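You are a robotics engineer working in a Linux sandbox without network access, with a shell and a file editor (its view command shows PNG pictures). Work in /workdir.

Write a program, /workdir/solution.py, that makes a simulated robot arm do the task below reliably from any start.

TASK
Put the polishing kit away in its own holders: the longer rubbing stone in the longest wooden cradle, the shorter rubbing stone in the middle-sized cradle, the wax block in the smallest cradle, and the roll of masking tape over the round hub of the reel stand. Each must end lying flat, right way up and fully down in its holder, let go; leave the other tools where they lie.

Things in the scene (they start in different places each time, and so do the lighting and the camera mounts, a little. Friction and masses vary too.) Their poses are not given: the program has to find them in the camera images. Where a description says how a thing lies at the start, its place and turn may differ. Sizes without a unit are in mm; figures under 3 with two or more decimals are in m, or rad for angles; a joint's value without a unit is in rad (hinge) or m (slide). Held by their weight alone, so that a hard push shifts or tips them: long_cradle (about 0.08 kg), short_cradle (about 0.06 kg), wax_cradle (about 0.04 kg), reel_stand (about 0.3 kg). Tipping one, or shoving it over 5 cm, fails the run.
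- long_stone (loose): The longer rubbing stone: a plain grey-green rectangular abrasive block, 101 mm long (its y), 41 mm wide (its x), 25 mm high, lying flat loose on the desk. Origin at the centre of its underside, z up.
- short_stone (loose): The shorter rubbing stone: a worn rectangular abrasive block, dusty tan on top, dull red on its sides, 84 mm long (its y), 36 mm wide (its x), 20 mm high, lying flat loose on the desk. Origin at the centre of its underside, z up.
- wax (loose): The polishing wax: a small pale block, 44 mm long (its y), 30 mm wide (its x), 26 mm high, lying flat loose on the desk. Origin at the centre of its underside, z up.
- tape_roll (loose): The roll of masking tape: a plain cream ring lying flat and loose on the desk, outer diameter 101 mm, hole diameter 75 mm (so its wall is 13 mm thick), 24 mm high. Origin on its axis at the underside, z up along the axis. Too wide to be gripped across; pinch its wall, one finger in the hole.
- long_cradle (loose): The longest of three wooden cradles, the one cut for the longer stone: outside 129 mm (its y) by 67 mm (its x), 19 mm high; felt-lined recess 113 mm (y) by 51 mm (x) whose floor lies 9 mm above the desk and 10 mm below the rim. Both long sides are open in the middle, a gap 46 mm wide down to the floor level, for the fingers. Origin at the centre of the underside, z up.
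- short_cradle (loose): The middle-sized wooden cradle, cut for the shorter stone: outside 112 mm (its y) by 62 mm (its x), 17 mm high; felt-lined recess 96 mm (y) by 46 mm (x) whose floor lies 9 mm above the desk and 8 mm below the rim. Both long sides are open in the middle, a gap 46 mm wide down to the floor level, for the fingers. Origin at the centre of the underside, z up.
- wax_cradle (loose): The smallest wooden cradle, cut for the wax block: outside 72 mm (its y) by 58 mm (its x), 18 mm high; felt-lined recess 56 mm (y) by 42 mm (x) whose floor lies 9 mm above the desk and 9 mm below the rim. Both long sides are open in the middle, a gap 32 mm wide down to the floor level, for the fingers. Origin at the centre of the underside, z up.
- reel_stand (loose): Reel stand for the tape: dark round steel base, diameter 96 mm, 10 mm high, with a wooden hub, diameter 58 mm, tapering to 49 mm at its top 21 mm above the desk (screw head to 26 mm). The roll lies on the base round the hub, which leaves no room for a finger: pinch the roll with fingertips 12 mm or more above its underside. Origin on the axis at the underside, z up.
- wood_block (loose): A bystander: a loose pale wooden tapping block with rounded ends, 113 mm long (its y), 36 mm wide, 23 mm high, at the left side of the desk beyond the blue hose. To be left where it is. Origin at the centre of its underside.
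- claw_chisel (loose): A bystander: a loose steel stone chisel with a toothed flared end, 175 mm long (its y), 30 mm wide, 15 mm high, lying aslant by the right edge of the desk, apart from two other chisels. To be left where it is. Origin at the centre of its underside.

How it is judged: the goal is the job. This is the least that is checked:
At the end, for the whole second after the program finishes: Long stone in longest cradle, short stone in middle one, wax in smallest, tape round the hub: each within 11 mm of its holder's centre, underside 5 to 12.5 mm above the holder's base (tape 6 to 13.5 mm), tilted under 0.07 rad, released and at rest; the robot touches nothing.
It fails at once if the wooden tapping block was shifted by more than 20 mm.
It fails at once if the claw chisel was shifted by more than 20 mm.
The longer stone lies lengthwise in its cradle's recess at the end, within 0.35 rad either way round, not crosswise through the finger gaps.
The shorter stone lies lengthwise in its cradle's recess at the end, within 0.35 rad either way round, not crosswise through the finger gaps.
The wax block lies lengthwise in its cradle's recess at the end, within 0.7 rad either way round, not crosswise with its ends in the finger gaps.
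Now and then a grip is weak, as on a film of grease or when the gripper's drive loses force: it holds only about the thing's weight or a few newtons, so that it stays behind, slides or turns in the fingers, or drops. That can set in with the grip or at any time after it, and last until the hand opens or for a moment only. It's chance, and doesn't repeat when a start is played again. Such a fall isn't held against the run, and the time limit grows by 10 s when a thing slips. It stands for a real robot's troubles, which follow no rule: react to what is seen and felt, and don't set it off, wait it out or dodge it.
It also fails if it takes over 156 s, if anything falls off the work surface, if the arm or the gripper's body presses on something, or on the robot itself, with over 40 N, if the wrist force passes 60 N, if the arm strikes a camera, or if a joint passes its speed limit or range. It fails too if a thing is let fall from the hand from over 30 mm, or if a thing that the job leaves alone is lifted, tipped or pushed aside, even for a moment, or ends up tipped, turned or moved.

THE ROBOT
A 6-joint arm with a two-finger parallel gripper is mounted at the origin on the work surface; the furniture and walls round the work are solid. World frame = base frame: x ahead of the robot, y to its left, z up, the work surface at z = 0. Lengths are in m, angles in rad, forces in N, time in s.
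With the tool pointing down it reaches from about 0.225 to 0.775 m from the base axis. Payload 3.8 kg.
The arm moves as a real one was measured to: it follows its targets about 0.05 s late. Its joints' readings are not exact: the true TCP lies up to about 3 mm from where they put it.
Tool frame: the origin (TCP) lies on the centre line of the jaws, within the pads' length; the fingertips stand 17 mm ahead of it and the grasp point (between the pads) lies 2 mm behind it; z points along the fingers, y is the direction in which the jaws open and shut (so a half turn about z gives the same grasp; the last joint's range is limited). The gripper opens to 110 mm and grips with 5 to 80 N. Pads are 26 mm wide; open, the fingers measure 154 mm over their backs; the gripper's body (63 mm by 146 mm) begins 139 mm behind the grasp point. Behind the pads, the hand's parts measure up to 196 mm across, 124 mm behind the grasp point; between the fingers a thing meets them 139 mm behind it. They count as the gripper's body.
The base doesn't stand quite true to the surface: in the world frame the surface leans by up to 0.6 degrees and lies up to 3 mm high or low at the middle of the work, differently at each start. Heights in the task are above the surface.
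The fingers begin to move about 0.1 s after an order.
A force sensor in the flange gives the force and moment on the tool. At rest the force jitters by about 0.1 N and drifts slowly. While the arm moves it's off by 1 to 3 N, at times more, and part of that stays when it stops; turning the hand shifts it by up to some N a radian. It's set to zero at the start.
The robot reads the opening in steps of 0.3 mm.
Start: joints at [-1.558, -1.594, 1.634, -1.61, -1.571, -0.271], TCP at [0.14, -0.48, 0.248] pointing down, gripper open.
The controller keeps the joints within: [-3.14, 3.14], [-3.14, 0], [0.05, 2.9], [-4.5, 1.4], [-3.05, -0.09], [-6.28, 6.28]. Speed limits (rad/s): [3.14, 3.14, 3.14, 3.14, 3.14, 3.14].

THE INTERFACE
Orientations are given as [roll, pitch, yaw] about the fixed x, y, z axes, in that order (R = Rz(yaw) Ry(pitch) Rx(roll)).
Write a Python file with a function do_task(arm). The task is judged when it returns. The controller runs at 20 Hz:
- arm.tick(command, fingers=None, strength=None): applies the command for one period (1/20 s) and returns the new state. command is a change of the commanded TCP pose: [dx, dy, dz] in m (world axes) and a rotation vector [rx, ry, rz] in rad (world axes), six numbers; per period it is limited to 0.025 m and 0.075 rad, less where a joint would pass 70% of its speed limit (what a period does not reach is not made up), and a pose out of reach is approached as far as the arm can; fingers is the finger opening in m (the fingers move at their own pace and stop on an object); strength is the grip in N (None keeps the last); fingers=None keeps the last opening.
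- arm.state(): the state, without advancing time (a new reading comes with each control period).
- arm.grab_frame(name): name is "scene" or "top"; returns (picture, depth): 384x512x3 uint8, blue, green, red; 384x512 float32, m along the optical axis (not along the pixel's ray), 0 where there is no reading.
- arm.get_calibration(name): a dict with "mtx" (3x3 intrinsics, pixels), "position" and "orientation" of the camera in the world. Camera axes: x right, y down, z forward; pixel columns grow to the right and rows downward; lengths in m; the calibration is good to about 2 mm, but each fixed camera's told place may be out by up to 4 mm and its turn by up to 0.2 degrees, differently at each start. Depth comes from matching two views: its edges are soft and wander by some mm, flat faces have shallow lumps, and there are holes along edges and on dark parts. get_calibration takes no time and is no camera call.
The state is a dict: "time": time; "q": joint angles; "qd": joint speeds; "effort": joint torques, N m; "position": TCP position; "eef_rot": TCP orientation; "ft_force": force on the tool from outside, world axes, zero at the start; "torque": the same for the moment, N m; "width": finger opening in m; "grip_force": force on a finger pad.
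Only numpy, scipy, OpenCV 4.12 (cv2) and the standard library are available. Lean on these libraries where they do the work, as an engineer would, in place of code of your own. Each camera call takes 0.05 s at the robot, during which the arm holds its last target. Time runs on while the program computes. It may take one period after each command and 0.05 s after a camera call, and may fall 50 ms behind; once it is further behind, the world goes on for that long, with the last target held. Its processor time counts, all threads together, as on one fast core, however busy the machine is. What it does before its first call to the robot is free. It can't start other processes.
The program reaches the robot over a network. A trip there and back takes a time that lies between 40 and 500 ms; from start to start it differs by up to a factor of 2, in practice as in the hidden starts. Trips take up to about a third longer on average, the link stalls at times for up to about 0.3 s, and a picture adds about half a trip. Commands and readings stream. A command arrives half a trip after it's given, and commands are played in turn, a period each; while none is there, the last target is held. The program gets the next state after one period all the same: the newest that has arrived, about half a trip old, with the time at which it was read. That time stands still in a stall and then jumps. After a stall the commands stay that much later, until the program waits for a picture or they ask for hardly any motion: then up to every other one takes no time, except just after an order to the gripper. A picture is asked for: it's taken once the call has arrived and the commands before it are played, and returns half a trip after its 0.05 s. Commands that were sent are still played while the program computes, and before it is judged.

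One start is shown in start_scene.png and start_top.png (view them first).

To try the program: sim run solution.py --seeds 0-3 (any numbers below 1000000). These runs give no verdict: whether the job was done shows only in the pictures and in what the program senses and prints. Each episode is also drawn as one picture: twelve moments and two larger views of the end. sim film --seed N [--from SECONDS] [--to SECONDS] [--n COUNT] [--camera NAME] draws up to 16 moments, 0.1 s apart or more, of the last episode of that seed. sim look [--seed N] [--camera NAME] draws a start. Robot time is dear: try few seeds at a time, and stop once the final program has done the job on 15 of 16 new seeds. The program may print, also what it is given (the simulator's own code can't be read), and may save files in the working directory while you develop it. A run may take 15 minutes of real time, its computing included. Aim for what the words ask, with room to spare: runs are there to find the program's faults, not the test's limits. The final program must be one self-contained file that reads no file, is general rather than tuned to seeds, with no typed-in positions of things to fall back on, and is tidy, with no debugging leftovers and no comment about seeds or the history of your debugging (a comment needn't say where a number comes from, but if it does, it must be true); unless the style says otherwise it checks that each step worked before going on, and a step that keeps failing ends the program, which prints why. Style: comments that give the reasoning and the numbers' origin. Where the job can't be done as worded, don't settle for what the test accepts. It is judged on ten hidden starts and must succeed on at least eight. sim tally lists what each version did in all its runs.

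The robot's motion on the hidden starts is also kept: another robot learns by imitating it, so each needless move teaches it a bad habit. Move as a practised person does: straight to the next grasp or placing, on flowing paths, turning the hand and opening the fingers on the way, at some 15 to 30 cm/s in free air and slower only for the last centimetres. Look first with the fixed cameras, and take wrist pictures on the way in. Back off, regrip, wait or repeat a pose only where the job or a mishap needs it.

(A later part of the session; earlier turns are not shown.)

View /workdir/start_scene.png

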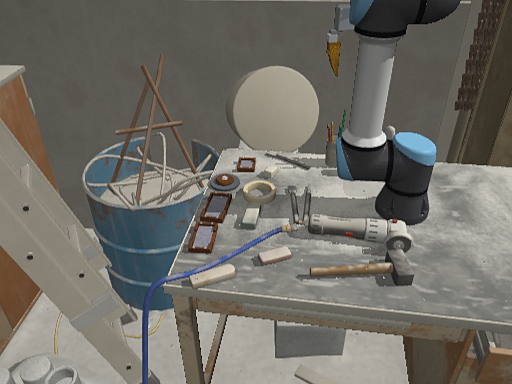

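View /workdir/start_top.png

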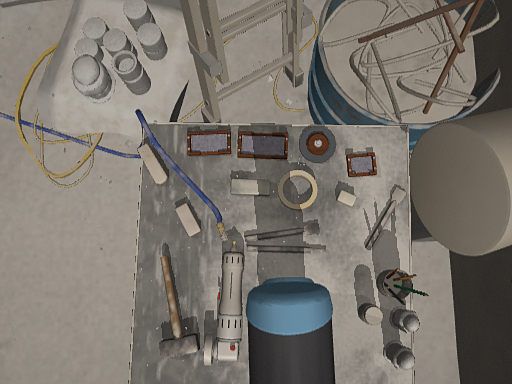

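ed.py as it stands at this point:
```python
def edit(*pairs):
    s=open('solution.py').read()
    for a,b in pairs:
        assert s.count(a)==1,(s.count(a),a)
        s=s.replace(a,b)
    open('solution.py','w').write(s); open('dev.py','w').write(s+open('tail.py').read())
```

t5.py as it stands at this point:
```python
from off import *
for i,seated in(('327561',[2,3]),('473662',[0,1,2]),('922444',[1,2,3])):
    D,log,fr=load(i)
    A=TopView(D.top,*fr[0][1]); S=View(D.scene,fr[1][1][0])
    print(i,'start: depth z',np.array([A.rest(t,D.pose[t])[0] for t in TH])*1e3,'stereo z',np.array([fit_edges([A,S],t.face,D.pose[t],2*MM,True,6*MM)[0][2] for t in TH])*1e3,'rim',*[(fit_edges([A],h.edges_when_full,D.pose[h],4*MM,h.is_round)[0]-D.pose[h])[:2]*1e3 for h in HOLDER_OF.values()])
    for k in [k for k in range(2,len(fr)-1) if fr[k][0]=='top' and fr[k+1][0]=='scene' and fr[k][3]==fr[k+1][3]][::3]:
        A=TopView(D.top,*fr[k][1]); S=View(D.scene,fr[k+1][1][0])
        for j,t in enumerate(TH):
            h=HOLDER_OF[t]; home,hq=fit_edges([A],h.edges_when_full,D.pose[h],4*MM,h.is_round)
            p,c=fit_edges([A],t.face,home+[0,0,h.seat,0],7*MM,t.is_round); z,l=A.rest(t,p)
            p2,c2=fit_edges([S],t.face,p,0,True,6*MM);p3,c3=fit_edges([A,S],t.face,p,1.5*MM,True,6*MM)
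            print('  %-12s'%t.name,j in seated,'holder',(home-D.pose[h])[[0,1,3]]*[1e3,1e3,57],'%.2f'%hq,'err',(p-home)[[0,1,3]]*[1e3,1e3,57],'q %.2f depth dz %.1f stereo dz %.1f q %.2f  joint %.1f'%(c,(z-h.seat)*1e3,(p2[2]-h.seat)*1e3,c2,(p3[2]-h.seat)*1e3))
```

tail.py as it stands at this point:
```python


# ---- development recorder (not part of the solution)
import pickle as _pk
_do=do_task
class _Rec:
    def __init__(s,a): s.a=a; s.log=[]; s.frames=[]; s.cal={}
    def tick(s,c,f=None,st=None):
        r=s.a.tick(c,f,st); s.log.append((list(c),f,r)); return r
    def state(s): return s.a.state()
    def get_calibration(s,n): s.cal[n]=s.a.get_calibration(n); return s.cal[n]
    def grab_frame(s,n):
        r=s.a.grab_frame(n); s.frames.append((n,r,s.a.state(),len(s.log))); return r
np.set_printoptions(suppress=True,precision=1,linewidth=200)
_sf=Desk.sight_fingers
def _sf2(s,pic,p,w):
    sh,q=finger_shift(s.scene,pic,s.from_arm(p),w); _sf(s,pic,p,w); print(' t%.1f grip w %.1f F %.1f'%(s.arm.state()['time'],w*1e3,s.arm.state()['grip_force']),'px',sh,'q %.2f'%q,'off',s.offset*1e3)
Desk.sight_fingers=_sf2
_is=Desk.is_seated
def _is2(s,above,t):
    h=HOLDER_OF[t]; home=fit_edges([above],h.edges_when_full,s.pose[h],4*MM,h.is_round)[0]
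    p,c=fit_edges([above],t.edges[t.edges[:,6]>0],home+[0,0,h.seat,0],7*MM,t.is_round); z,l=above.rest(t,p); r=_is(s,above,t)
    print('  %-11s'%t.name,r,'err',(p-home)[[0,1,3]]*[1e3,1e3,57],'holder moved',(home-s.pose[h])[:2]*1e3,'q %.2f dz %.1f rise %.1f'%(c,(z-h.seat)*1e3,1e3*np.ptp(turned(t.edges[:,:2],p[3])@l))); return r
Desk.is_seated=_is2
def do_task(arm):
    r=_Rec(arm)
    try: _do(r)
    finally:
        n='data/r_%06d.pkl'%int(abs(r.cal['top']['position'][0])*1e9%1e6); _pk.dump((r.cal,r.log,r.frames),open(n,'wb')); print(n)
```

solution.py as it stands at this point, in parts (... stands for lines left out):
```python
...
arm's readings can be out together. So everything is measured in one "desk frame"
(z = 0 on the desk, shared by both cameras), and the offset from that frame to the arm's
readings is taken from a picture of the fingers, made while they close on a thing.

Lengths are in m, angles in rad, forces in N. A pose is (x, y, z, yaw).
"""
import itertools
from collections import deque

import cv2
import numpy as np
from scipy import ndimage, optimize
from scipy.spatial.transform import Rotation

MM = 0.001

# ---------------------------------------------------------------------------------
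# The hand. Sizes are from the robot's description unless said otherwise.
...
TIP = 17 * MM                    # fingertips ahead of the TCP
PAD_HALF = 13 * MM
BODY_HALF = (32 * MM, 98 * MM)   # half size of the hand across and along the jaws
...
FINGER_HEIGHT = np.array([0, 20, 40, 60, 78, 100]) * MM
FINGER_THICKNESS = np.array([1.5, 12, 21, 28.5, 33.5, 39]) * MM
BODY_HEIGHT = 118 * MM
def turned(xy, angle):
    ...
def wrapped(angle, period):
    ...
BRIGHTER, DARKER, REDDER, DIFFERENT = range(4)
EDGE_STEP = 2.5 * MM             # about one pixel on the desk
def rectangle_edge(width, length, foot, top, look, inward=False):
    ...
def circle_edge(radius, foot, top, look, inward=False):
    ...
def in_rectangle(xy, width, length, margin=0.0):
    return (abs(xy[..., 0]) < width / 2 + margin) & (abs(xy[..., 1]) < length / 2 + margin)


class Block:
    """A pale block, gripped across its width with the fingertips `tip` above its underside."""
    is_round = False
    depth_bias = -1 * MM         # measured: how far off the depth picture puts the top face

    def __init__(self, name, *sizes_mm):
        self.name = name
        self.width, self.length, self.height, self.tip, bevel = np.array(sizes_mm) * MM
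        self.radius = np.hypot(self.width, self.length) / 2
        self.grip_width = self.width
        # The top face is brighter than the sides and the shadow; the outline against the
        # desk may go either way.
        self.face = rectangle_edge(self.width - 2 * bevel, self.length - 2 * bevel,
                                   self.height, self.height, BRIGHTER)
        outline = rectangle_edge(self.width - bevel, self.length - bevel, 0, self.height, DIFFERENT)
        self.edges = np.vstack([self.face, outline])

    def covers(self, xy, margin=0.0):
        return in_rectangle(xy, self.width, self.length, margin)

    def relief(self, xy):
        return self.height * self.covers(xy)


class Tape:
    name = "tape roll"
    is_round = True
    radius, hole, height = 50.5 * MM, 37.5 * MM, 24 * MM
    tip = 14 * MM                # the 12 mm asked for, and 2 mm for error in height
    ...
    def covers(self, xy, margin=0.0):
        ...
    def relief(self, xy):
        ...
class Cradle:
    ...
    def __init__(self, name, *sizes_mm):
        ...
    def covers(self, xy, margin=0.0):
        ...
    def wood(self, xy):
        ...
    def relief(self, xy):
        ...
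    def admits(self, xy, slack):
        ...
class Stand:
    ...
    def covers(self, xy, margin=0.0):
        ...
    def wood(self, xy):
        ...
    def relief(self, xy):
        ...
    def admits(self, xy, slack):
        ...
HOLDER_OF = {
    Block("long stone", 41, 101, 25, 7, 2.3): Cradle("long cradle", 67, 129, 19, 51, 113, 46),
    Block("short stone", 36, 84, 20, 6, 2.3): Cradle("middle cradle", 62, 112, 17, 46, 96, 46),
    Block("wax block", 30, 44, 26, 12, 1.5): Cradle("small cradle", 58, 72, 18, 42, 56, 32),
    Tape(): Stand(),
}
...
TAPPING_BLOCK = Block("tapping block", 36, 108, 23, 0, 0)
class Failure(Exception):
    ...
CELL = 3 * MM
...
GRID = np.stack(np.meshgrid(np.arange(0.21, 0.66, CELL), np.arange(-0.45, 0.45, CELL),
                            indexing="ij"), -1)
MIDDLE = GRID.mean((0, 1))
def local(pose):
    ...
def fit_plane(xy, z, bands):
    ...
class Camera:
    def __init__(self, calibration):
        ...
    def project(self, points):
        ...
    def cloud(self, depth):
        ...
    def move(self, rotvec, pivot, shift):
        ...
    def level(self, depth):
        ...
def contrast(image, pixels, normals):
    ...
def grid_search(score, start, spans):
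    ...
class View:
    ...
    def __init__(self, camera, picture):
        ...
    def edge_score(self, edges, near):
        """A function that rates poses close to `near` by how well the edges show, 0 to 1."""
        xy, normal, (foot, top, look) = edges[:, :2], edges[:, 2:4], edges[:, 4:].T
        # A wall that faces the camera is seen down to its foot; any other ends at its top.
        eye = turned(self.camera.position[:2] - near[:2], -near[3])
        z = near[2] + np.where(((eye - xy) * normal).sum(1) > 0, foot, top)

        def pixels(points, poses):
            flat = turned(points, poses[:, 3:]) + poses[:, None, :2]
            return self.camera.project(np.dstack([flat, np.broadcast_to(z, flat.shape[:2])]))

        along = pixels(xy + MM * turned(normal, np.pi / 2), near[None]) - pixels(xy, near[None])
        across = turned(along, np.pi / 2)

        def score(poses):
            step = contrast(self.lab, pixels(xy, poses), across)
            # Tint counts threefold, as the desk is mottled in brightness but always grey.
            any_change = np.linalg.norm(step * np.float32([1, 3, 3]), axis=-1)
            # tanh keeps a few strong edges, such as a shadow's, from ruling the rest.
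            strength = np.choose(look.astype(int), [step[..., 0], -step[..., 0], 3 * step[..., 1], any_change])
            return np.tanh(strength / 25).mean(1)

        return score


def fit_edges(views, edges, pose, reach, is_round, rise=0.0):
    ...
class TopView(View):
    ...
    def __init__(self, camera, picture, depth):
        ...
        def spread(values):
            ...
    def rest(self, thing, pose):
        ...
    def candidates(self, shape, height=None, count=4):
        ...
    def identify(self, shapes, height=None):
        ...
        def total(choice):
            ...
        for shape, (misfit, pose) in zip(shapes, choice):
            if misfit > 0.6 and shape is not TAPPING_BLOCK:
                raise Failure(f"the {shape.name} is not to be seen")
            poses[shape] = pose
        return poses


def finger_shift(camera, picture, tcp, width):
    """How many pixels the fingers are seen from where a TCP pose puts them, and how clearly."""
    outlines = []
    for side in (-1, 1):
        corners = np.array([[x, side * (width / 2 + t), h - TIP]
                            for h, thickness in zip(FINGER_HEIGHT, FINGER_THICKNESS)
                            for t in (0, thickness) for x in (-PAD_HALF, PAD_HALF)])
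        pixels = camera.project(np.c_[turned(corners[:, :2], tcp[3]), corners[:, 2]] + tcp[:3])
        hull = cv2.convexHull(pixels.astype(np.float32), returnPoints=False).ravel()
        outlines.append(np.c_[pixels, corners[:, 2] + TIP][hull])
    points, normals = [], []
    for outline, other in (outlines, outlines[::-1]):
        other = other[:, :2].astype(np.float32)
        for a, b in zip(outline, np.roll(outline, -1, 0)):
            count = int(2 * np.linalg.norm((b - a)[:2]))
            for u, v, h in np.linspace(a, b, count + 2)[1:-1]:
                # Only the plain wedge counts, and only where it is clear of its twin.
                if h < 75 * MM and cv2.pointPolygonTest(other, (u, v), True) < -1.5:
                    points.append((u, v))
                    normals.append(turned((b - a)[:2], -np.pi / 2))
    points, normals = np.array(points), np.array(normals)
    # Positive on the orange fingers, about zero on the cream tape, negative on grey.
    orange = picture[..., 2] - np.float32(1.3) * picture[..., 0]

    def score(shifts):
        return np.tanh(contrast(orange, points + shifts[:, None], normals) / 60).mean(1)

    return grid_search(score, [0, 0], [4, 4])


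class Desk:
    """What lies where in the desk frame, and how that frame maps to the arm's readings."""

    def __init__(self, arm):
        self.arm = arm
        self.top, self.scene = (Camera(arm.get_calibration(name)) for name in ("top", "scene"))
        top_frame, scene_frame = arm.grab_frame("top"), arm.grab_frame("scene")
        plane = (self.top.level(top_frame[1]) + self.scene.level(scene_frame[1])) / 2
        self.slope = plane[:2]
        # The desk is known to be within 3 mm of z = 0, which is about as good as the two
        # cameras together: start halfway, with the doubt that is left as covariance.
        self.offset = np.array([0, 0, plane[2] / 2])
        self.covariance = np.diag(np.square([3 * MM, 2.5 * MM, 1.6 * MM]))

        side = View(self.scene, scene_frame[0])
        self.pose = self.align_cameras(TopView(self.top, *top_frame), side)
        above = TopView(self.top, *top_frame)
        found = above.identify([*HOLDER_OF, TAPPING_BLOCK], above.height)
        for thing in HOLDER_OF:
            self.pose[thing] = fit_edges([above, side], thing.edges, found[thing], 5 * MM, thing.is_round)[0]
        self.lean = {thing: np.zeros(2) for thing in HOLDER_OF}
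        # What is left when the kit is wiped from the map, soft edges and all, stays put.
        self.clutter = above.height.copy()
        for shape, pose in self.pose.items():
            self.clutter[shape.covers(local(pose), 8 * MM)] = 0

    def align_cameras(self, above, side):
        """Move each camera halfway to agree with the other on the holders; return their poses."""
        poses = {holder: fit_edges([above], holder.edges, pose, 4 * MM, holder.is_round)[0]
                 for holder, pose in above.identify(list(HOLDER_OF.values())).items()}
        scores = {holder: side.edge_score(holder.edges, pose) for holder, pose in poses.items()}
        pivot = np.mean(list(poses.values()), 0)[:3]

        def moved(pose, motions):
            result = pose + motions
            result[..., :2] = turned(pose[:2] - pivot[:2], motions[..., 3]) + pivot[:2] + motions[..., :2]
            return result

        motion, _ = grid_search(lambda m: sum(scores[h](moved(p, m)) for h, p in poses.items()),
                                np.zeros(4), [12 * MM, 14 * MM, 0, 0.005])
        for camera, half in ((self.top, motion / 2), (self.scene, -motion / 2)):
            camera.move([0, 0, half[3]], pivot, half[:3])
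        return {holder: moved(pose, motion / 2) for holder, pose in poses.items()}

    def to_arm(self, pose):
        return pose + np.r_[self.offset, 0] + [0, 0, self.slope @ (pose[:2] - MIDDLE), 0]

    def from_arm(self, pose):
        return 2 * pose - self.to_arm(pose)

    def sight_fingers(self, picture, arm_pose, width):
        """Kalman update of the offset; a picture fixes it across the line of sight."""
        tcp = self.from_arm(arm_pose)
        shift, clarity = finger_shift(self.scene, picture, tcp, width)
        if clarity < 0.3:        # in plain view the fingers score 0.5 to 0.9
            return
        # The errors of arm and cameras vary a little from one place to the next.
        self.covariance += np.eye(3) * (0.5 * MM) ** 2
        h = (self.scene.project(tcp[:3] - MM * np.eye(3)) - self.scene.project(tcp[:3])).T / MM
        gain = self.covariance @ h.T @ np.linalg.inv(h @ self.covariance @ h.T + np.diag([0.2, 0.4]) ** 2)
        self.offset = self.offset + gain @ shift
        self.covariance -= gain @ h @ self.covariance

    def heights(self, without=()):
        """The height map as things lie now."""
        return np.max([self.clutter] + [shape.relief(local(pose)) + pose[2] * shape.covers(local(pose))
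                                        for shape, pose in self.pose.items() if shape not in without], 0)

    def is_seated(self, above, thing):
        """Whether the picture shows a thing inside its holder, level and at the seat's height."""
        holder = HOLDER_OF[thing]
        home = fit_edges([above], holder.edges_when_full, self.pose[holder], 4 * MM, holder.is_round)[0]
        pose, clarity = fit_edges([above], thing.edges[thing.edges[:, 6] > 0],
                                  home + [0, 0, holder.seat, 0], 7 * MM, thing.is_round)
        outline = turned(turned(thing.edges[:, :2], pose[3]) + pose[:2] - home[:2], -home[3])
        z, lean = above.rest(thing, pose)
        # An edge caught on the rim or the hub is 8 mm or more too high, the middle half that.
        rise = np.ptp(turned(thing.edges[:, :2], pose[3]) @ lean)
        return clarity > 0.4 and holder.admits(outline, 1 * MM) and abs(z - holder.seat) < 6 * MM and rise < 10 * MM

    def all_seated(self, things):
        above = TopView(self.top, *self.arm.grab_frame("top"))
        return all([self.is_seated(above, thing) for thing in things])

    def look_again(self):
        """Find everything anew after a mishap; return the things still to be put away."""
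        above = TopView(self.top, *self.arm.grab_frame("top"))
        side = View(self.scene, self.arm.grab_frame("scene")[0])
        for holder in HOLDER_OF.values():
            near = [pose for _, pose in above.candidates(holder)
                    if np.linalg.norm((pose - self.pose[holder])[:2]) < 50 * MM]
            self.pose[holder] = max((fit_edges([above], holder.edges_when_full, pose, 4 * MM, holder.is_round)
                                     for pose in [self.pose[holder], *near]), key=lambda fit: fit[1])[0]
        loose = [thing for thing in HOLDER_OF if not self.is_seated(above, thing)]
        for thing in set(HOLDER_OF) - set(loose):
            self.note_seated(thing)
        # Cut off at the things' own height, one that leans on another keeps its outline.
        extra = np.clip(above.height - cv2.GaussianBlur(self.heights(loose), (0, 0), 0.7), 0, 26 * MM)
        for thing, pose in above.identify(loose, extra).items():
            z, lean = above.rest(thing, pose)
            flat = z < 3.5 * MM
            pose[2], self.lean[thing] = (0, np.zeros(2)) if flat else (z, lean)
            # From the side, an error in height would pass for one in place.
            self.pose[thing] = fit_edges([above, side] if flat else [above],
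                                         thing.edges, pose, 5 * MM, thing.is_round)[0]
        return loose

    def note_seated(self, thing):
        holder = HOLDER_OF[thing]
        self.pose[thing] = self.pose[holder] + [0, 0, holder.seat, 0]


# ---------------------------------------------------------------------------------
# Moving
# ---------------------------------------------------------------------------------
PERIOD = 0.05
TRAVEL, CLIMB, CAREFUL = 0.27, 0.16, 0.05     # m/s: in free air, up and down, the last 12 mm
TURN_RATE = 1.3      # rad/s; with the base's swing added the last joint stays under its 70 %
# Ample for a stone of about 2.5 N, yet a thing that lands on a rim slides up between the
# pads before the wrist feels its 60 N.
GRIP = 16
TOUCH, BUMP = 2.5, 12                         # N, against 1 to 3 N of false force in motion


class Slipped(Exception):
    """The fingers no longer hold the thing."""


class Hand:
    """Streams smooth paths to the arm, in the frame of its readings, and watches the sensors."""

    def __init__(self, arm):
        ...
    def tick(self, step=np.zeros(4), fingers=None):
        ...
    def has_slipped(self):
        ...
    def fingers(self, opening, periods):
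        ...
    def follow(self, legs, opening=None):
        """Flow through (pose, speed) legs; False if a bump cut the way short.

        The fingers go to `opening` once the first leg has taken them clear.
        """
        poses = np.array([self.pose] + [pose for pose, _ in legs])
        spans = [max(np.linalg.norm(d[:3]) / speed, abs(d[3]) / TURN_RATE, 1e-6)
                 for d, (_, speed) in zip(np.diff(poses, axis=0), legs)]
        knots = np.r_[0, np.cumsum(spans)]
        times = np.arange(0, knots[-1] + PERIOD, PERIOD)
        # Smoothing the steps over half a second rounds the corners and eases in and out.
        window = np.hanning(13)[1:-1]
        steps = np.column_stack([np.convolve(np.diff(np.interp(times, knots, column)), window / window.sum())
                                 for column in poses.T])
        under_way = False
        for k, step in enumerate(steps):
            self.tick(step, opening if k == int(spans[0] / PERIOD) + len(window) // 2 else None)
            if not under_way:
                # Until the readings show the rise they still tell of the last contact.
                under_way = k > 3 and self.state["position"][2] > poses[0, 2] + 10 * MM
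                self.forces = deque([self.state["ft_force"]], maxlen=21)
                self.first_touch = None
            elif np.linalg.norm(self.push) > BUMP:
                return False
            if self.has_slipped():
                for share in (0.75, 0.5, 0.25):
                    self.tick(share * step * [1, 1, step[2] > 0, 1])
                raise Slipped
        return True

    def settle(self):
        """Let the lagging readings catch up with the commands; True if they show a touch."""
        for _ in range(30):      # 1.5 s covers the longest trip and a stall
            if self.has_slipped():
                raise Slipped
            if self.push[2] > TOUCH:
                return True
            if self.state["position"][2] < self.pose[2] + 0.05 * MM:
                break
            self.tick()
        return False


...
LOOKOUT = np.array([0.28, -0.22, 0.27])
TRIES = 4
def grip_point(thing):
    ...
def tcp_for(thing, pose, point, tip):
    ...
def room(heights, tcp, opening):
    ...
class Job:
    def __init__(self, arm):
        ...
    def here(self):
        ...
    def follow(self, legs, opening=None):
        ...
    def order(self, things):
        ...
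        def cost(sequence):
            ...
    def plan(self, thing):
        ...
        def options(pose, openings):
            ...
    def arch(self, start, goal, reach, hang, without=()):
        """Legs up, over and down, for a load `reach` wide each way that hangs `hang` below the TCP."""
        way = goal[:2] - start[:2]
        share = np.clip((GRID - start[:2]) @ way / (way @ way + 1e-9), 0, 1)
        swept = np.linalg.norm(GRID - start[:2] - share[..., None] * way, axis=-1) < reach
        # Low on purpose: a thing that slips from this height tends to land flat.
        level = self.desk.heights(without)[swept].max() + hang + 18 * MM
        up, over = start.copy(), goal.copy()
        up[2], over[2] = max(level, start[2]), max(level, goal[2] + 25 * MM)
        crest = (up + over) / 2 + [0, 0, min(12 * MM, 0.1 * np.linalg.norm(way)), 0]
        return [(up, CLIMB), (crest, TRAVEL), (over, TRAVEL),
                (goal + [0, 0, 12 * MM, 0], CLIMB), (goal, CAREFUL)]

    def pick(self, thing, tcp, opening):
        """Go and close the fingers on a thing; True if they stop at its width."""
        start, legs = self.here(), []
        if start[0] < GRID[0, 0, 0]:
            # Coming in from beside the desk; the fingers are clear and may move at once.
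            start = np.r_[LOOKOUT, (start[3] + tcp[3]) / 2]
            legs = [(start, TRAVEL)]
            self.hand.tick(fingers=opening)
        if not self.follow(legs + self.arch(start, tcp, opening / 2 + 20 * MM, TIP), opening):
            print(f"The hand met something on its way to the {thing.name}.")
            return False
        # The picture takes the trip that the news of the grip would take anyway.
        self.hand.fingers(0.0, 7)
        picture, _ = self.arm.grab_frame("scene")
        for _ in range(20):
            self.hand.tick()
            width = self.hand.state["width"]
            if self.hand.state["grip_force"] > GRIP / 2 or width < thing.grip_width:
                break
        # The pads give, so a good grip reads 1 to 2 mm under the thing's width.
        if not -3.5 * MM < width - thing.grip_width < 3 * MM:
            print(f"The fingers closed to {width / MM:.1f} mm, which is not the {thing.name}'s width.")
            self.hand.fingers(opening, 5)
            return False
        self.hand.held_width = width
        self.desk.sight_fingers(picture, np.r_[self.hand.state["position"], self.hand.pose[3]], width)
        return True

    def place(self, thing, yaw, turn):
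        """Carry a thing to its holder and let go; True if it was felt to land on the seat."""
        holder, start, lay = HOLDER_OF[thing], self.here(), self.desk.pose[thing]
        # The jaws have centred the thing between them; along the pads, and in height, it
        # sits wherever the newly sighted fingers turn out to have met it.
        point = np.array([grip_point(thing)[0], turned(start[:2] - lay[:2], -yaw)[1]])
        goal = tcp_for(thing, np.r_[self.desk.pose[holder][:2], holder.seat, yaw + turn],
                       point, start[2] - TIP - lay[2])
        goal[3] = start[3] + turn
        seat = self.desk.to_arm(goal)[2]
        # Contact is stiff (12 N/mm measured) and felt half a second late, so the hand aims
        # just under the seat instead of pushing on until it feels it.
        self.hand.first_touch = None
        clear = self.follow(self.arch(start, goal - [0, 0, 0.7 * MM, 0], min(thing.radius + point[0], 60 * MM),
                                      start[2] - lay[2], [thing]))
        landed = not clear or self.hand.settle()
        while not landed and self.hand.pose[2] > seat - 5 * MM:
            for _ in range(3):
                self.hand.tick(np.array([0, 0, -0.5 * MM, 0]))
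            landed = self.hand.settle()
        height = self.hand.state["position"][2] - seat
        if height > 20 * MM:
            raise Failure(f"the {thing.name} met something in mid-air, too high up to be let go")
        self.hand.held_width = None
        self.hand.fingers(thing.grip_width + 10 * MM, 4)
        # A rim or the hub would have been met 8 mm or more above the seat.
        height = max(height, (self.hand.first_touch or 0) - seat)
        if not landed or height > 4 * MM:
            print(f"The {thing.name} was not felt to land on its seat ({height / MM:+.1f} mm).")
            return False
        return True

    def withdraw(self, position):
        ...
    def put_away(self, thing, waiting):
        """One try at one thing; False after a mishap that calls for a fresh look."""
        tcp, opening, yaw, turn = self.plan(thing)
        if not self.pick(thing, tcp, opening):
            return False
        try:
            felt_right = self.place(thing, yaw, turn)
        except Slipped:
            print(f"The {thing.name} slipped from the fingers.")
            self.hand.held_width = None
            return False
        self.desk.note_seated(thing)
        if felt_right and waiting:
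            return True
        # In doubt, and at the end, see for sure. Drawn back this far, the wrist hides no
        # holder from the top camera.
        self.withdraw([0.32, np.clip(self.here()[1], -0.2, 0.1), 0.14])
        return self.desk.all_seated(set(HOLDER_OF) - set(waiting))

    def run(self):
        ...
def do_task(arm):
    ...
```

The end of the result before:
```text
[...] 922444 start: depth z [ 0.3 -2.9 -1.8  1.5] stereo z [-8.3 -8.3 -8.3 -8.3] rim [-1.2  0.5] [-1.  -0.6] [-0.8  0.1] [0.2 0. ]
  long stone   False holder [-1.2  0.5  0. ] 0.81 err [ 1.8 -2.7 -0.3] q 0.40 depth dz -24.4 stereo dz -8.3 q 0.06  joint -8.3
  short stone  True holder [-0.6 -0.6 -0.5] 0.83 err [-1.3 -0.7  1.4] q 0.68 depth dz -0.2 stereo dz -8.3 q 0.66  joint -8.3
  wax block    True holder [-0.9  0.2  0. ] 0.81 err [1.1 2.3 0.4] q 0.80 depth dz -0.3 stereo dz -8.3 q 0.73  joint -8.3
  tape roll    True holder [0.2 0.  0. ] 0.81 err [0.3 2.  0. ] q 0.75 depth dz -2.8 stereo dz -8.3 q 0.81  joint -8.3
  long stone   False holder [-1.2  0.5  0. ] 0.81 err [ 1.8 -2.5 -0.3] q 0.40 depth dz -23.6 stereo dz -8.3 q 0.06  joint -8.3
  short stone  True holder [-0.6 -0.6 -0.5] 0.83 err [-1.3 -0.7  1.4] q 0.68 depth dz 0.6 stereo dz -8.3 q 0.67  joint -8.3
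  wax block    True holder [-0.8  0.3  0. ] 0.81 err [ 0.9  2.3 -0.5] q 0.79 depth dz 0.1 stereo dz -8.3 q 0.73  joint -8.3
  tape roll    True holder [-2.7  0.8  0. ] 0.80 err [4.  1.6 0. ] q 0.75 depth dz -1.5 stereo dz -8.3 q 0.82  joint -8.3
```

```bash
cd /workdir; python3 - <<'E'
from ed import edit
edit(("z = near[2] + np.where(","z = np.where("),
("np.dstack([flat, np.broadcast_to(z, flat.shape[:2])])","np.dstack([flat, z + poses[:, 2:3]])"))
E
python3 t5.py | grep -v False | sed 's/holder \[[^]]*\] [0-9.]*//; s/rim.*//'; sed -n '/^class Desk/,$p' solution.py | grep -n "def "
```

```text
327561 start: depth z [ 1.7 -0.4 -1.  -0.7] stereo z [-1.2 -3.1 -1.4  0.4] 
  wax block    True  err [ 1.1 -1.6  0.7] q 0.83 depth dz 0.3 stereo dz -2.8 q 0.66  joint -3.1
  tape roll    True  err [-1.3  2.3  0. ] q 0.72 depth dz -0.1 stereo dz 0.0 q 0.73  joint -0.2
  wax block    True  err [ 0.5 -0.9  0.7] q 0.82 depth dz -0.4 stereo dz -3.2 q 0.68  joint -3.4
  tape roll    True  err [-3.2  2.1  0. ] q 0.73 depth dz -1.3 stereo dz 0.2 q 0.71  joint -0.2
473662 start: depth z [ 0.6 -1.6 -1.7  2. ] stereo z [-4.8 -4.2 -2.   2. ] 
  long stone   True  err [-2.1  0.9  1.6] q 0.75 depth dz -0.7 stereo dz -2.8 q 0.70  joint -5.0
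  short stone  True  err [2.5 7.9 0. ] q 0.39 depth dz -20.7 stereo dz 5.1 q 0.22  joint 6.2
  wax block    True  err [-1.1  0.   0. ] q 0.85 depth dz -1.5 stereo dz -2.3 q 0.68  joint -3.1
  long stone   True  err [-2.1  0.9  1.6] q 0.75 depth dz 0.4 stereo dz -2.8 q 0.70  joint -4.4
  short stone  True  err [-0.4  1.8 -0.5] q 0.81 depth dz -2.1 stereo dz -3.6 q 0.71  joint -5.0
  wax block    True  err [-1.4 -0.2 -0.7] q 0.85 depth dz -1.1 stereo dz -2.8 q 0.68  joint -3.4
922444 start: depth z [ 0.3 -2.9 -1.8  1.5] stereo z [-3.1 -2.7 -0.8 -0.4] 
  short stone  True  err [-1.3 -0.7  1.4] q 0.68 depth dz -0.2 stereo dz -3.4 q 0.81  joint -3.4
  wax block    True  err [1.1 2.3 0.4] q 0.80 depth dz -0.3 stereo dz -2.0 q 0.78  joint -2.4
  tape roll    True  err [0.3 2.  0. ] q 0.75 depth dz -2.8 stereo dz -0.2 q 0.81  joint 0.0
  short stone  True  err [-1.3 -0.7  1.4] q 0.68 depth dz 0.6 stereo dz -3.6 q 0.81  joint -3.4
  wax block    True  err [ 0.9  2.3 -0.5] q 0.79 depth dz 0.1 stereo dz -2.0 q 0.77  joint -2.3
  tape roll    True  err [4.  1.6 0. ] q 0.75 depth dz -1.5 stereo dz 0.0 q 0.82  joint -0.2
4:    def __init__(self, arm):
27:    def align_cameras(self, above, side):
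34:        def moved(pose, motions):
45:    def to_arm(self, pose):
48:    def from_arm(self, pose):
51:    def sight_fingers(self, picture, arm_pose, width):
64:    def heights(self, without=()):
69:    def is_seated(self, above, thing):
81:    def all_seated(self, things):
85:    def look_again(self):
108:    def note_seated(self, thing):
132:    def __init__(self, arm):
141:    def tick(self, step=np.zeros(4), fingers=None):
150:    def has_slipped(self):
153:    def fingers(self, opening, periods):
158:    def follow(self, legs, opening=None):
188:    def settle(self):
211:def grip_point(thing):
216:def tcp_for(thing, pose, point, tip):
221:def room(heights, tcp, opening):
234:    def __init__(self, arm):
240:    def here(self):
243:    def follow(self, legs, opening=None):
246:    def order(self, things):
248:        def cost(sequence):
257:    def plan(self, thing):
263:        def options(pose, openings):
288:    def arch(self, start, goal, reach, hang, without=()):
301:    def pick(self, thing, tcp, opening):
329:    def place(self, thing, yaw, turn):
361:    def withdraw(self, position):
368:    def put_away(self, thing, waiting):
387:    def run(self):
400:def do_task(arm):
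```

```bash
cd /workdir; python3 - <<'E'
from ed import edit
s=open('solution.py').read()
def between(a,b): i=s.index(a); return s[i:s.index(b,i)]
edit(
("        # desk may go either way.\n","        # desk may go either way. Seen from the side, the light reaches 3 mm down the bevel.\n"),
("self.height, self.height, BRIGHTER)","self.height - 3 * MM, self.height, BRIGHTER)"),
(between("    def is_seated(","    def note_seated"),
'''    def views(self):
        return (TopView(self.top, *self.arm.grab_frame("top")),
                View(self.scene, self.arm.grab_frame("scene")[0]))

    def is_seated(self, above, side, thing):
        """Whether the pictures show a thing inside its holder and down on the seat."""
        holder = HOLDER_OF[thing]
        home = fit_edges([above], holder.edges_when_full, self.pose[holder], 4 * MM, holder.is_round)[0]
        pose, clarity = fit_edges([above], thing.face, home + [0, 0, holder.seat, 0], 7 * MM, thing.is_round)
        outline = turned(turned(thing.edges[:, :2], pose[3]) + pose[:2] - home[:2], -home[3])
        excess = underside(above, side, thing, pose) - holder.seat
        # An edge caught on the rim or the hub is 8 mm or more too high, the middle half that.
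        return clarity > 0.4 and holder.admits(outline, 2 * MM) and -6 * MM < excess < 2.5 * MM

    def all_seated(self, things):
        views = self.views()
        return all(self.is_seated(*views, thing) for thing in things)

    def still_lies_there(self, thing):
        """Whether the scene camera, which sees under the raised hand, shows a thing unmoved."""
        side = View(self.scene, self.arm.grab_frame("scene")[0])
        before = self.pose[thing]
        pose, clarity = fit_edges([side], thing.edges, before, 7 * MM, thing.is_round)
        return (before[2] == 0 and clarity > 0.25
                and np.linalg.norm((pose - before)[:2]) < 4 * MM and abs(pose[3] - before[3]) < 0.1)

    def look_again(self):
        """Find everything anew after a mishap; return the things still to be put away."""
        above, side = self.views()
        for holder in HOLDER_OF.values():
            near = [pose for _, pose in above.candidates(holder)
                    if np.linalg.norm((pose - self.pose[holder])[:2]) < 50 * MM]
            self.pose[holder] = max((fit_edges([above], holder.edges_when_full, pose, 4 * MM, holder.is_round)
                                     for pose in [self.pose[holder], *near]), key=lambda fit: fit[1])[0]
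        loose = [thing for thing in HOLDER_OF if not self.is_seated(above, side, thing)]
        for thing in set(HOLDER_OF) - set(loose):
            self.note_seated(thing)
        # Cut off at the things' own height, one that leans on another keeps its outline.
        extra = np.clip(above.height - cv2.GaussianBlur(self.heights(loose), (0, 0), 1.0), 0, 26 * MM)
        for thing, pose in above.identify(loose, extra).items():
            pose[2] = above.rest(thing, pose)[0]
            pose = fit_edges([above], thing.face, pose, 5 * MM, thing.is_round)[0]
            pose[2] = underside(above, side, thing, pose)
            if pose[2] < 3 * MM:
                pose[2], lean = 0, np.zeros(2)
                pose = fit_edges([above, side], thing.edges, pose, 3 * MM, thing.is_round)[0]
            else:
                # The body of a leaning thing lies uphill of its top face.
                lean = above.rest(thing, pose)[1]
                pose[:2] += lean * thing.height / 3
            self.pose[thing], self.lean[thing] = pose, lean
        return loose

'''),
("def finger_shift(",'''def underside(above, side, thing, pose):
    """A thing's height above the desk: by depth, and by parallax if the scene camera sees it."""
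    by_depth = above.rest(thing, pose)[0]
    seen, clarity = fit_edges([side], thing.face, pose, 0, True, rise=6 * MM)
    # Measured scatter: about 1 mm by depth, half that by parallax.
    return 0.35 * by_depth + 0.65 * seen[2] if clarity > 0.45 else by_depth


def finger_shift('''),
(between("        under_way = False\n","            elif np.linalg.norm(self.push)"),
'''        under_way, gone = False, np.inf
        for k, step in enumerate(steps):
            self.tick(step, opening if k == int(spans[0] / PERIOD) + len(window) // 2 else None)
            if not under_way:
                # Until the readings show the hand leaving, they tell of the last contact.
                before, gone = gone, np.linalg.norm(self.state["position"] - poses[0, :3])
                under_way = gone > max(before + MM, 10 * MM)
                self.forces.extend([self.state["ft_force"]] * self.forces.maxlen)
                self.first_touch = None
'''),
("TURN_RATE = 1.3 ","CREEP = 0.005        # where the fingers may land on something: slow enough to stop in time\nTURN_RATE = 1.3 "),
(between("    def plan(self","    def arch("),
'''    def plan(self, thing):
        """The grasp with room for the hand at both ends and the least turning of the wrist."""
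        holder, point = HOLDER_OF[thing], grip_point(thing)

        def options(pose, heights, spares, tips):
            # Costs are in radians of wrist turn. Each mm of room under 8 weighs 0.3, more
            # than it costs to gain it by a narrower opening or a shallower grip.
            for yaw in pose[3] + np.arange(0, 2 * np.pi, np.pi / 8 if thing.is_round else np.pi):
                variants = []
                for tip, spare in itertools.product(tips(yaw), spares):
                    tcp = tcp_for(np.r_[pose[:3], yaw], point, tip)
                    gap = room(heights, tcp, thing.grip_width + spare)
                    cost = 300 * max(0, 8 * MM - gap) + 60 * (spares[0] - spare) + 200 * (tip - tips(yaw)[0])
                    variants.append((cost, Grasp(tcp, thing.grip_width + spare, gap < MM, yaw, 0.0)))
                    if cost == 0:
                        break
                yield min(variants, key=lambda variant: variant[0])

        def pick_tips(yaw):
            # At least 8 mm of the thing stay between the pads.
            return np.arange(thing.tip, thing.height - 7.9 * MM, 3 * MM) + self.desk.lean[thing] @ turned(point, yaw)

        places = list(options(self.desk.pose[holder] + [0, 0, holder.seat, 0], self.desk.heights([thing, holder]),
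                              [RELEASE], lambda yaw: [thing.tip]))
        plans = []
        for cost, grasp in options(self.desk.pose[thing], self.desk.heights([thing]), SPARES, pick_tips):
            # Closing jaws level a leaning thing only along their own direction, and a
            # leaning tape is best taken by its high side.
            lean = turned(self.desk.lean[thing], -grasp.yaw)
            cost += 20 * abs(lean[1]) - 5 * lean[0] * thing.is_round
            for half_turns, (crowding, end) in itertools.product((-1, 0, 1), places):
                first = wrapped(grasp.tcp[3] - self.hand.pose[3], np.pi) + half_turns * np.pi
                second = wrapped(end.yaw - grasp.yaw, 2 * np.pi)
                wrist = self.hand.pose[3] + first, self.hand.pose[3] + first + second
                # These bounds keep the last joint inside its range wherever the base points.
                if -3.5 < min(wrist) - self.start_yaw and max(wrist) - self.start_yaw < 5.5:
                    plans.append((cost + crowding + abs(first) + 1.2 * abs(second), wrist[0], second, grasp))
        _, wrist, turn, grasp = min(plans, key=lambda plan: plan[0])
        return grasp._replace(tcp=np.r_[grasp.tcp[:3], wrist], turn=turn)

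'''),
("from collections import deque","from collections import deque, namedtuple"),
("from scipy import ndimage, optimize","from scipy import ndimage"),
("TRIES = 4\n",'''TRIES = 5
SPARES = np.array([26, 20, 14]) * MM     # opening beyond a thing's width, as the room allows
RELEASE = 10 * MM                        # the same for letting go; fits beside the tape's hub

# tight: the fingers may touch a neighbour; yaw: the thing's, taking the jaws as its x;
# turn: what lines it up with its holder.
Grasp = namedtuple("Grasp", "tcp opening tight yaw turn")
'''),
("def tcp_for(thing, pose,","def tcp_for(pose,"),
("reach, hang, without=()):","reach, hang, without=(), last=CAREFUL):"),("(goal, CAREFUL)]","(goal, last)]"),
(between("    def pick(self","            print(f\"The hand met"),
'''    def pick(self, thing, grasp):
        """Go and close the fingers on a thing; True if they stop at its width."""
        start, legs, opening = self.here(), [], grasp.opening
        if start[0] < GRID[0, 0, 0]:
            # Coming in from beside the desk; the fingers are clear and may move at once.
            start = np.r_[LOOKOUT, (start[3] + grasp.tcp[3]) / 2]
            legs = [(start, TRAVEL)]
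            self.hand.tick(fingers=opening)
        legs += self.arch(start, grasp.tcp, opening / 2 + 20 * MM, TIP, last=CREEP if grasp.tight else CAREFUL)
        if not self.follow(legs, opening):
'''),
(between("    def place(self","        self.hand.held_width = None\n        self.hand.fingers"),
'''    def place(self, thing, grasp):
        """Carry a thing to its holder and let go; True if it was felt to land on the seat."""
        holder, start, lay = HOLDER_OF[thing], self.here(), self.desk.pose[thing]
        # The jaws have centred the thing between them; along the pads, and in height, it
        # sits wherever the newly sighted fingers turn out to have met it.
        point = np.array([grip_point(thing)[0], turned(start[:2] - lay[:2], -grasp.yaw)[1]])
        lay[:2] = start[:2] - turned(point, grasp.yaw)
        goal = tcp_for(np.r_[self.desk.pose[holder][:2], holder.seat, grasp.yaw + grasp.turn],
                       point, start[2] - TIP - lay[2])
        goal[3] = start[3] + grasp.turn
        seat = self.desk.to_arm(goal)[2]
        # Contact is stiff (12 N/mm measured) and felt half a second late, so the hand aims
        # just under the seat instead of pushing on until it feels it. A thing that was not
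        # taken from the bare desk hangs less surely, so for it the hand stops short.
        goal[2] += 3 * MM if lay[2] > 0 else -1 * MM
        hang = start[2] - lay[2] + np.linalg.norm(self.desk.lean[thing]) * thing.radius
        for extra in (0, 25 * MM):
            clear = self.follow(self.arch(self.here(), goal, thing.radius + point[0], hang + extra, [thing]))
            if self.hand.pose[2] < seat + 18 * MM:
                break
        else:
            raise Failure(f"the {thing.name} keeps meeting something, too high up to be let go")
        landed = not clear or self.hand.settle()
        while not landed and self.hand.pose[2] > seat - 6 * MM:
            for _ in range(3):
                self.hand.tick(np.array([0, 0, -0.6 * MM, 0]))
            landed = self.hand.settle()
        height = self.hand.state["position"][2] - seat
'''),
("self.hand.fingers(thing.grip_width + 10 * MM, 4)","self.hand.fingers(thing.grip_width + RELEASE, 4)"),
(between("        tcp, opening, yaw, turn = self.plan","        self.desk.note_seated(thing)\n        if felt"),
'''        grasp = self.plan(thing)
        if not self.pick(thing, grasp):
            return False
        try:
            felt_right = self.place(thing, grasp)
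        except Slipped as slip:
            print(f"The {thing.name} slipped from the fingers.")
            self.hand.held_width = None
            # Lost by the time the pads had cleared it, it has merely stayed behind and can
            # be taken again from here.
            if (np.linalg.norm(slip.args[0] - self.desk.to_arm(grasp.tcp)[:3]) < thing.height + 5 * MM
                    and self.desk.still_lies_there(thing)):
                waiting.insert(0, thing)
                return True
            return False
'''),
('''    """The fingers no longer hold the thing."""''','''    """The fingers no longer hold the thing; the argument is where that was noticed."""'''),
('''            if self.has_slipped():
                for share''','''            if self.has_slipped():
                slip = Slipped(self.state["position"])
                # Ease to a stop, but no further down.
                for share'''),
("                raise Slipped\n        return True","                raise slip\n        return True"),
("                raise Slipped\n            if self.push",'                raise Slipped(self.state["position"])\n            if self.push'),
("    tip = 14 * MM                # the 12 mm asked for, and 2 mm for error in height","    tip = 13.5 * MM              # the 12 mm asked for, and a little for error in height"),
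)
t=open('tail.py').read(); a=t.index('def _is2'); b=t.index('Desk.is_seated=_is2')
t=t[:a]+'''def _is2(s,above,side,t):
    h=HOLDER_OF[t]; home=fit_edges([above],h.edges_when_full,s.pose[h],4*MM,h.is_round)[0]
    p,c=fit_edges([above],t.face,home+[0,0,h.seat,0],7*MM,t.is_round); z=underside(above,side,t,p); r=_is(s,above,side,t)
    print('  %-11s'%t.name,r,'err',(p-home)[[0,1,3]]*[1e3,1e3,57],'holder moved',(home-s.pose[h])[:2]*1e3,'q %.2f dz %.1f'%(c,(z-h.seat)*1e3)); return r
_sl=Desk.still_lies_there
def _sl2(s,t):
    r=_sl(s,t); p,q=fit_edges([View(s.scene,s.arm.frames[-1][1][0])],t.edges,s.pose[t],7*MM,t.is_round); print('  still',r,(p-s.pose[t])*[1e3,1e3,0,57],'%.2f'%q); return r
Desk.still_lies_there=_sl2
_pl=Job.plan
def _pl2(s,t):
    g=_pl(s,t); print(' >',t.name,s.desk.pose[t]*[1e3,1e3,1e3,57],'lean',s.desk.lean[t]*57,'spare %.0f tip %.0f turn %.0f'%((g.opening-t.grip_width)*1e3,(g.tcp[2]-TIP)*1e3,g.turn*57),'TIGHT'*int(g.tight),end=''); return g
Job.plan=_pl2
'''+t[b:]
open('tail.py','w').write(t); edit()
E
python3 t5.py | grep -v False | sed 's/holder \[[^]]*\] [0-9.]*//; s/rim.*//' | cut -c1-110; sim run dev.py --seeds 2-5
```

```text
327561 start: depth z [ 1.6 -0.4 -1.  -0.7] stereo z [ 0.3 -1.6  1.9  0.4] 
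  wax block    True  err [ 1.4 -2.   0.9] q 0.84 depth dz 0.4 stereo dz -0.9 q 0.66  joint -0.4
  tape roll    True  err [-1.3  2.3  0. ] q 0.72 depth dz -0.1 stereo dz 0.0 q 0.73  joint -0.2
  wax block    True  err [ 0.7 -1.4  1.8] q 0.83 depth dz -0.3 stereo dz -2.7 q 0.65  joint -3.4
  tape roll    True  err [-3.2  2.1  0. ] q 0.73 depth dz -1.3 stereo dz 0.2 q 0.71  joint -0.2
473662 start: depth z [ 0.6 -1.6 -1.7  2. ] stereo z [-2.2 -2.2 -0.6  2. ] 
  long stone   True  err [-2.   0.9  1.8] q 0.77 depth dz -0.7 stereo dz -1.2 q 0.73  joint -2.6
  short stone  True  err [2.5 7.3 0. ] q 0.39 depth dz -20.7 stereo dz 5.1 q 0.21  joint 6.6
  wax block    True  err [-0.9  0.  -0.2] q 0.86 depth dz -1.6 stereo dz -0.2 q 0.73  joint -0.2
  long stone   True  err [-2.   0.9  1.8] q 0.77 depth dz 0.4 stereo dz -1.2 q 0.73  joint -2.4
  short stone  True  err [ 0.   1.4 -0.7] q 0.83 depth dz -2.0 stereo dz -2.0 q 0.76  joint -3.1
  wax block    True  err [-1.   0.  -0.4] q 0.86 depth dz -1.2 stereo dz -0.2 q 0.73  joint 0.0
922444 start: depth z [ 0.3 -2.8 -1.8  1.5] stereo z [-0.9 -2.   0.5 -0.4] 
  short stone  True  err [-0.9 -0.5  1.7] q 0.70 depth dz -0.2 stereo dz -2.9 q 0.83  joint -2.8
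  wax block    True  err [1.4 2.1 0. ] q 0.80 depth dz -0.2 stereo dz -0.3 q 0.78  joint -0.4
  tape roll    True  err [0.3 2.  0. ] q 0.75 depth dz -2.8 stereo dz -0.2 q 0.81  joint 0.0
  short stone  True  err [-0.9 -0.5  1.7] q 0.70 depth dz 0.5 stereo dz -2.9 q 0.83  joint -3.1
  wax block    True  err [1.3 2.1 0.2] q 0.80 depth dz -0.0 stereo dz -0.4 q 0.78  joint -0.8
  tape roll    True  err [4.  1.6 0. ] q 0.75 depth dz -1.5 stereo dz 0.0 q 0.82  joint -0.2
seed 2: ran (28.07 s, 1.39 s of it while the program computed)
  peaks (forces smoothed over 0.04 s; joint_speed as a share of its limit): {'wrist_N': 11.21, 'joint_speed': 0.46}
  printed:
     > long stone [ 399.8 -152.     0.   140.1] lean [0. 0.] spare 26 tip 7 turn 35  t5.7 grip w 39.2 F 16.0 px [-0.7  1.1] q 0.79 off [-2.1 -2.4  1.6]
     > wax block [420.3 -22.1   0.  145. ] lean [0. 0.] spare 26 tip 12 turn 36  t10.4 grip w 28.5 F 16.0 px [0.2 0.3] q 0.81 off [-1.7 -2.8  1.9]
     > tape roll [359.7 284.6   0.    0. ] lean [0. 0.] spare 26 tip 13 turn 0  t15.4 grip w 12.7 F 15.9 px [ 0.4 -0.4] q 0.90 off [-1.1 -1.9  1.9]
     > short stone [430.3 118.5   0.   77.2] lean [0. 0.] spare 26 tip 6 turn -74  t20.9 grip w 34.4 F 16.0 px [0. 0.] q 0.77 off [-1.1 -1.9  1.9]
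      long stone  True err [-2.5  0.9  1.8] holder moved [-0.4  0.5] q 0.76 dz -0.9
      short stone True err [ 0.2  2.3 -0.9] holder moved [-0.3  1.9] q 0.83 dz -2.1
      tape roll   True err [-1.6  3.2  0. ] holder moved [0.7 1.3] q 0.81 dz 0.4
      wax block   True err [-1.1  0.3 -0.2] holder moved [-0.7  0.4] q 0.87 dz -0.7
    All four things are seen to lie in their holders.
    data/r_473662.pkl
seed 3: ran (29.63 s, 1.51 s of it while the program computed)
  peaks (forces smoothed over 0.04 s; joint_speed as a share of its limit): {'wrist_N': 15.84, 'joint_speed': 0.27}
  printed:
     > short stone [433.3 -42.4   0.  167.7] lean [0. 0.] spare 26 tip 6 turn 10  t6.0 grip w 34.4 F 16.0 px [-0.7 -0.2] q 0.82 off [-2.1  0.2 -1.1]
     > wax block [396.7 308.    0.  167.2] lean [0. 0.] spare 26 tip 12 turn 15  t11.1 grip w 28.8 F 16.0 px [ 0.8 -0.5] q 0.83 off [-0.7  1.3 -1.4]
     > tape roll [ 413.9 -170.1    0.     0. ] lean [0. 0.] spare 26 tip 13 turn -0  t17.1 grip w 14.1 F 16.0 px [-0.6  0.2] q 0.84 off [-1.7  1.1 -1.1]
     > long stone [426.2  97.1   0.    2.6] lean [0. 0.] spare 26 tip 7 turn -5  t22.2 grip w 39.2 F 16.0 px [0.2 0.1] q 0.91 off [-1.4  1.1 -1.1]
      long stone  True err [ 1.1 -0.9  0.2] holder moved [-0.6  0.1] q 0.83 dz -2.3
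      short stone True err [-1.1 -0.2  0.7] holder moved [-0.5 -0.7] q 0.70 dz -1.7
      tape roll   True err [1.  1.8 0. ] holder moved [0.2 0. ] q 0.75 dz -1.0
      wax block   True err [ 1.6  2.  -0.5] holder moved [-0.8  0.2] q 0.81 dz -0.6
    All four things are seen to lie in their holders.
    data/r_922444.pkl
seed 4: ran (29.98 s, 1.52 s of it while the program computed)
  peaks (forces smoothed over 0.04 s; joint_speed as a share of its limit): {'wrist_N': 35.47, 'joint_speed': 0.37}
  printed:
     > short stone [ 417.6 -160.6    0.    40.7] lean [0. 0.] spare 26 tip 6 turn -45  t6.2 grip w 34.7 F 16.0 px [0.5 1. ] q 0.72 off [ 1.8 -2.   3.5]
     > long stone [361.5 288.    0.   27.6] lean [0. 0.] spare 26 tip 7 turn -26  t12.0 grip w 39.2 F 16.0 px [0.6 0.1] q 0.75 off [ 2.9 -2.2  3.4]
     > tape roll [417.8 -24.7   0.    0. ] lean [0. 0.] spare 26 tip 13 turn 0  t18.7 grip w 14.1 F 15.6 px [-0.2  0.4] q 0.75 off [ 2.6 -2.4  3.9]
     > wax block [421.2 114.5   0.  165.1] lean [0. 0.] spare 26 tip 12 turn 20  t23.2 grip w 28.5 F 16.0 px [0.1 0.4] q 0.76 off [ 2.8 -2.6  4.2]
      long stone  True err [0.5 3.4 0. ] holder moved [-0.6 -0.1] q 0.84 dz -1.4
      short stone True err [-2.1 -3.2  1.2] holder moved [-0.1 -0.2] q 0.78 dz -1.3
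      tape roll   True err [-1.4 -2.1  0. ] holder moved [0.3 0.2] q 0.80 dz -0.9
      wax block   True err [0.1 0.2 1.4] holder moved [-0.8  0.3] q 0.90 dz -0.6
    All four things are seen to lie in their holders.
    data/r_948922.pkl
seed 5: ran (38.48 s, 2.75 s of it while the program computed)
  peaks (forces smoothed over 0.04 s; joint_speed as a share of its limit): {'wrist_N': 9.76, 'joint_speed': 0.36}
  printed:
     > short stone [ 413.2 -159.     0.    24.5] lean [0. 0.] spare 26 tip 6 turn -29  t6.1 grip w 34.4 F 16.0 px [-0.7 -0.2] q 0.88 off [-2.2  0.3  1.1]
     > tape roll [417.5  97.3   0.    0. ] lean [0. 0.] spare 26 tip 13 turn 0  t11.1 grip w 12.7 F 16.0 px [0.5 0.5] q 0.87 off [-1.2 -0.2  1.6]
    The tape roll slipped from the fingers.
      still False [-7.  4.  0.  0.] 0.28
      long stone  False err [ 1.8  7.2 -0.4] holder moved [0.  0.1] q 0.44 dz -24.2
      short stone True err [-3.2 -4.  -0.1] holder moved [0. 0.] q 0.78 dz -1.4
      wax block   False err [ 1.8 -0.5 -1.2] holder moved [0.1 0.1] q 0.44 dz -22.0
      tape roll   False err [3.4 0.9 0. ] holder moved [0. 0.] q 0.13 dz -23.0
     > wax block [428.6 -30.7   0.   56.5] lean [0. 0.] spare 26 tip 12 turn -52  t19.7 grip w 28.5 F 16.0 px [-0.2 -0.1] q 0.81 off [-1.6 -0.1  1.6]
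     > tape roll [409.4 102.    0.    0. ] lean [0. 0.] spare 26 tip 13 turn 0  t25.5 grip w 12.7 F 15.6 px [ 0.2 -0.1] q 0.85 off [-1.3  0.1  1.6]
     > long stone [353.3 308.    0.    7.5] lean [0. 0.] spare 26 tip 10 turn -12  t30.8 grip w 38.6 F 16.0 px [ 0.4 -0.3] q 0.88 off [-0.7  0.3  1.2]
      long stone  True err [-0.5  5.   0.9] holder moved [ 0.1 -0.1] q 0.83 dz -1.5
      short stone True err [-3.2 -3.8 -0.5] holder moved [0. 0.] q 0.77 dz -1.2
      tape roll   True err [0.5 2.3 0. ] holder moved [-0.4 -0.4] q 0.84 dz -0.3
      wax block   True err [0.2 1.4 0.4] holder moved [-0.1  0. ] q 0.92 dz -0.7
    All four things are seen to lie in their holders.
    data/r_170510.pkl
seed 2 drawn, picture: /workdir/pics/film_19_2.png
seed 3 drawn, picture: /workdir/pics/film_19_3.png
seed 4 drawn, picture: /workdir/pics/film_19_4.png
seed 5 drawn, picture: /workdir/pics/film_19_5.png
4 run
```

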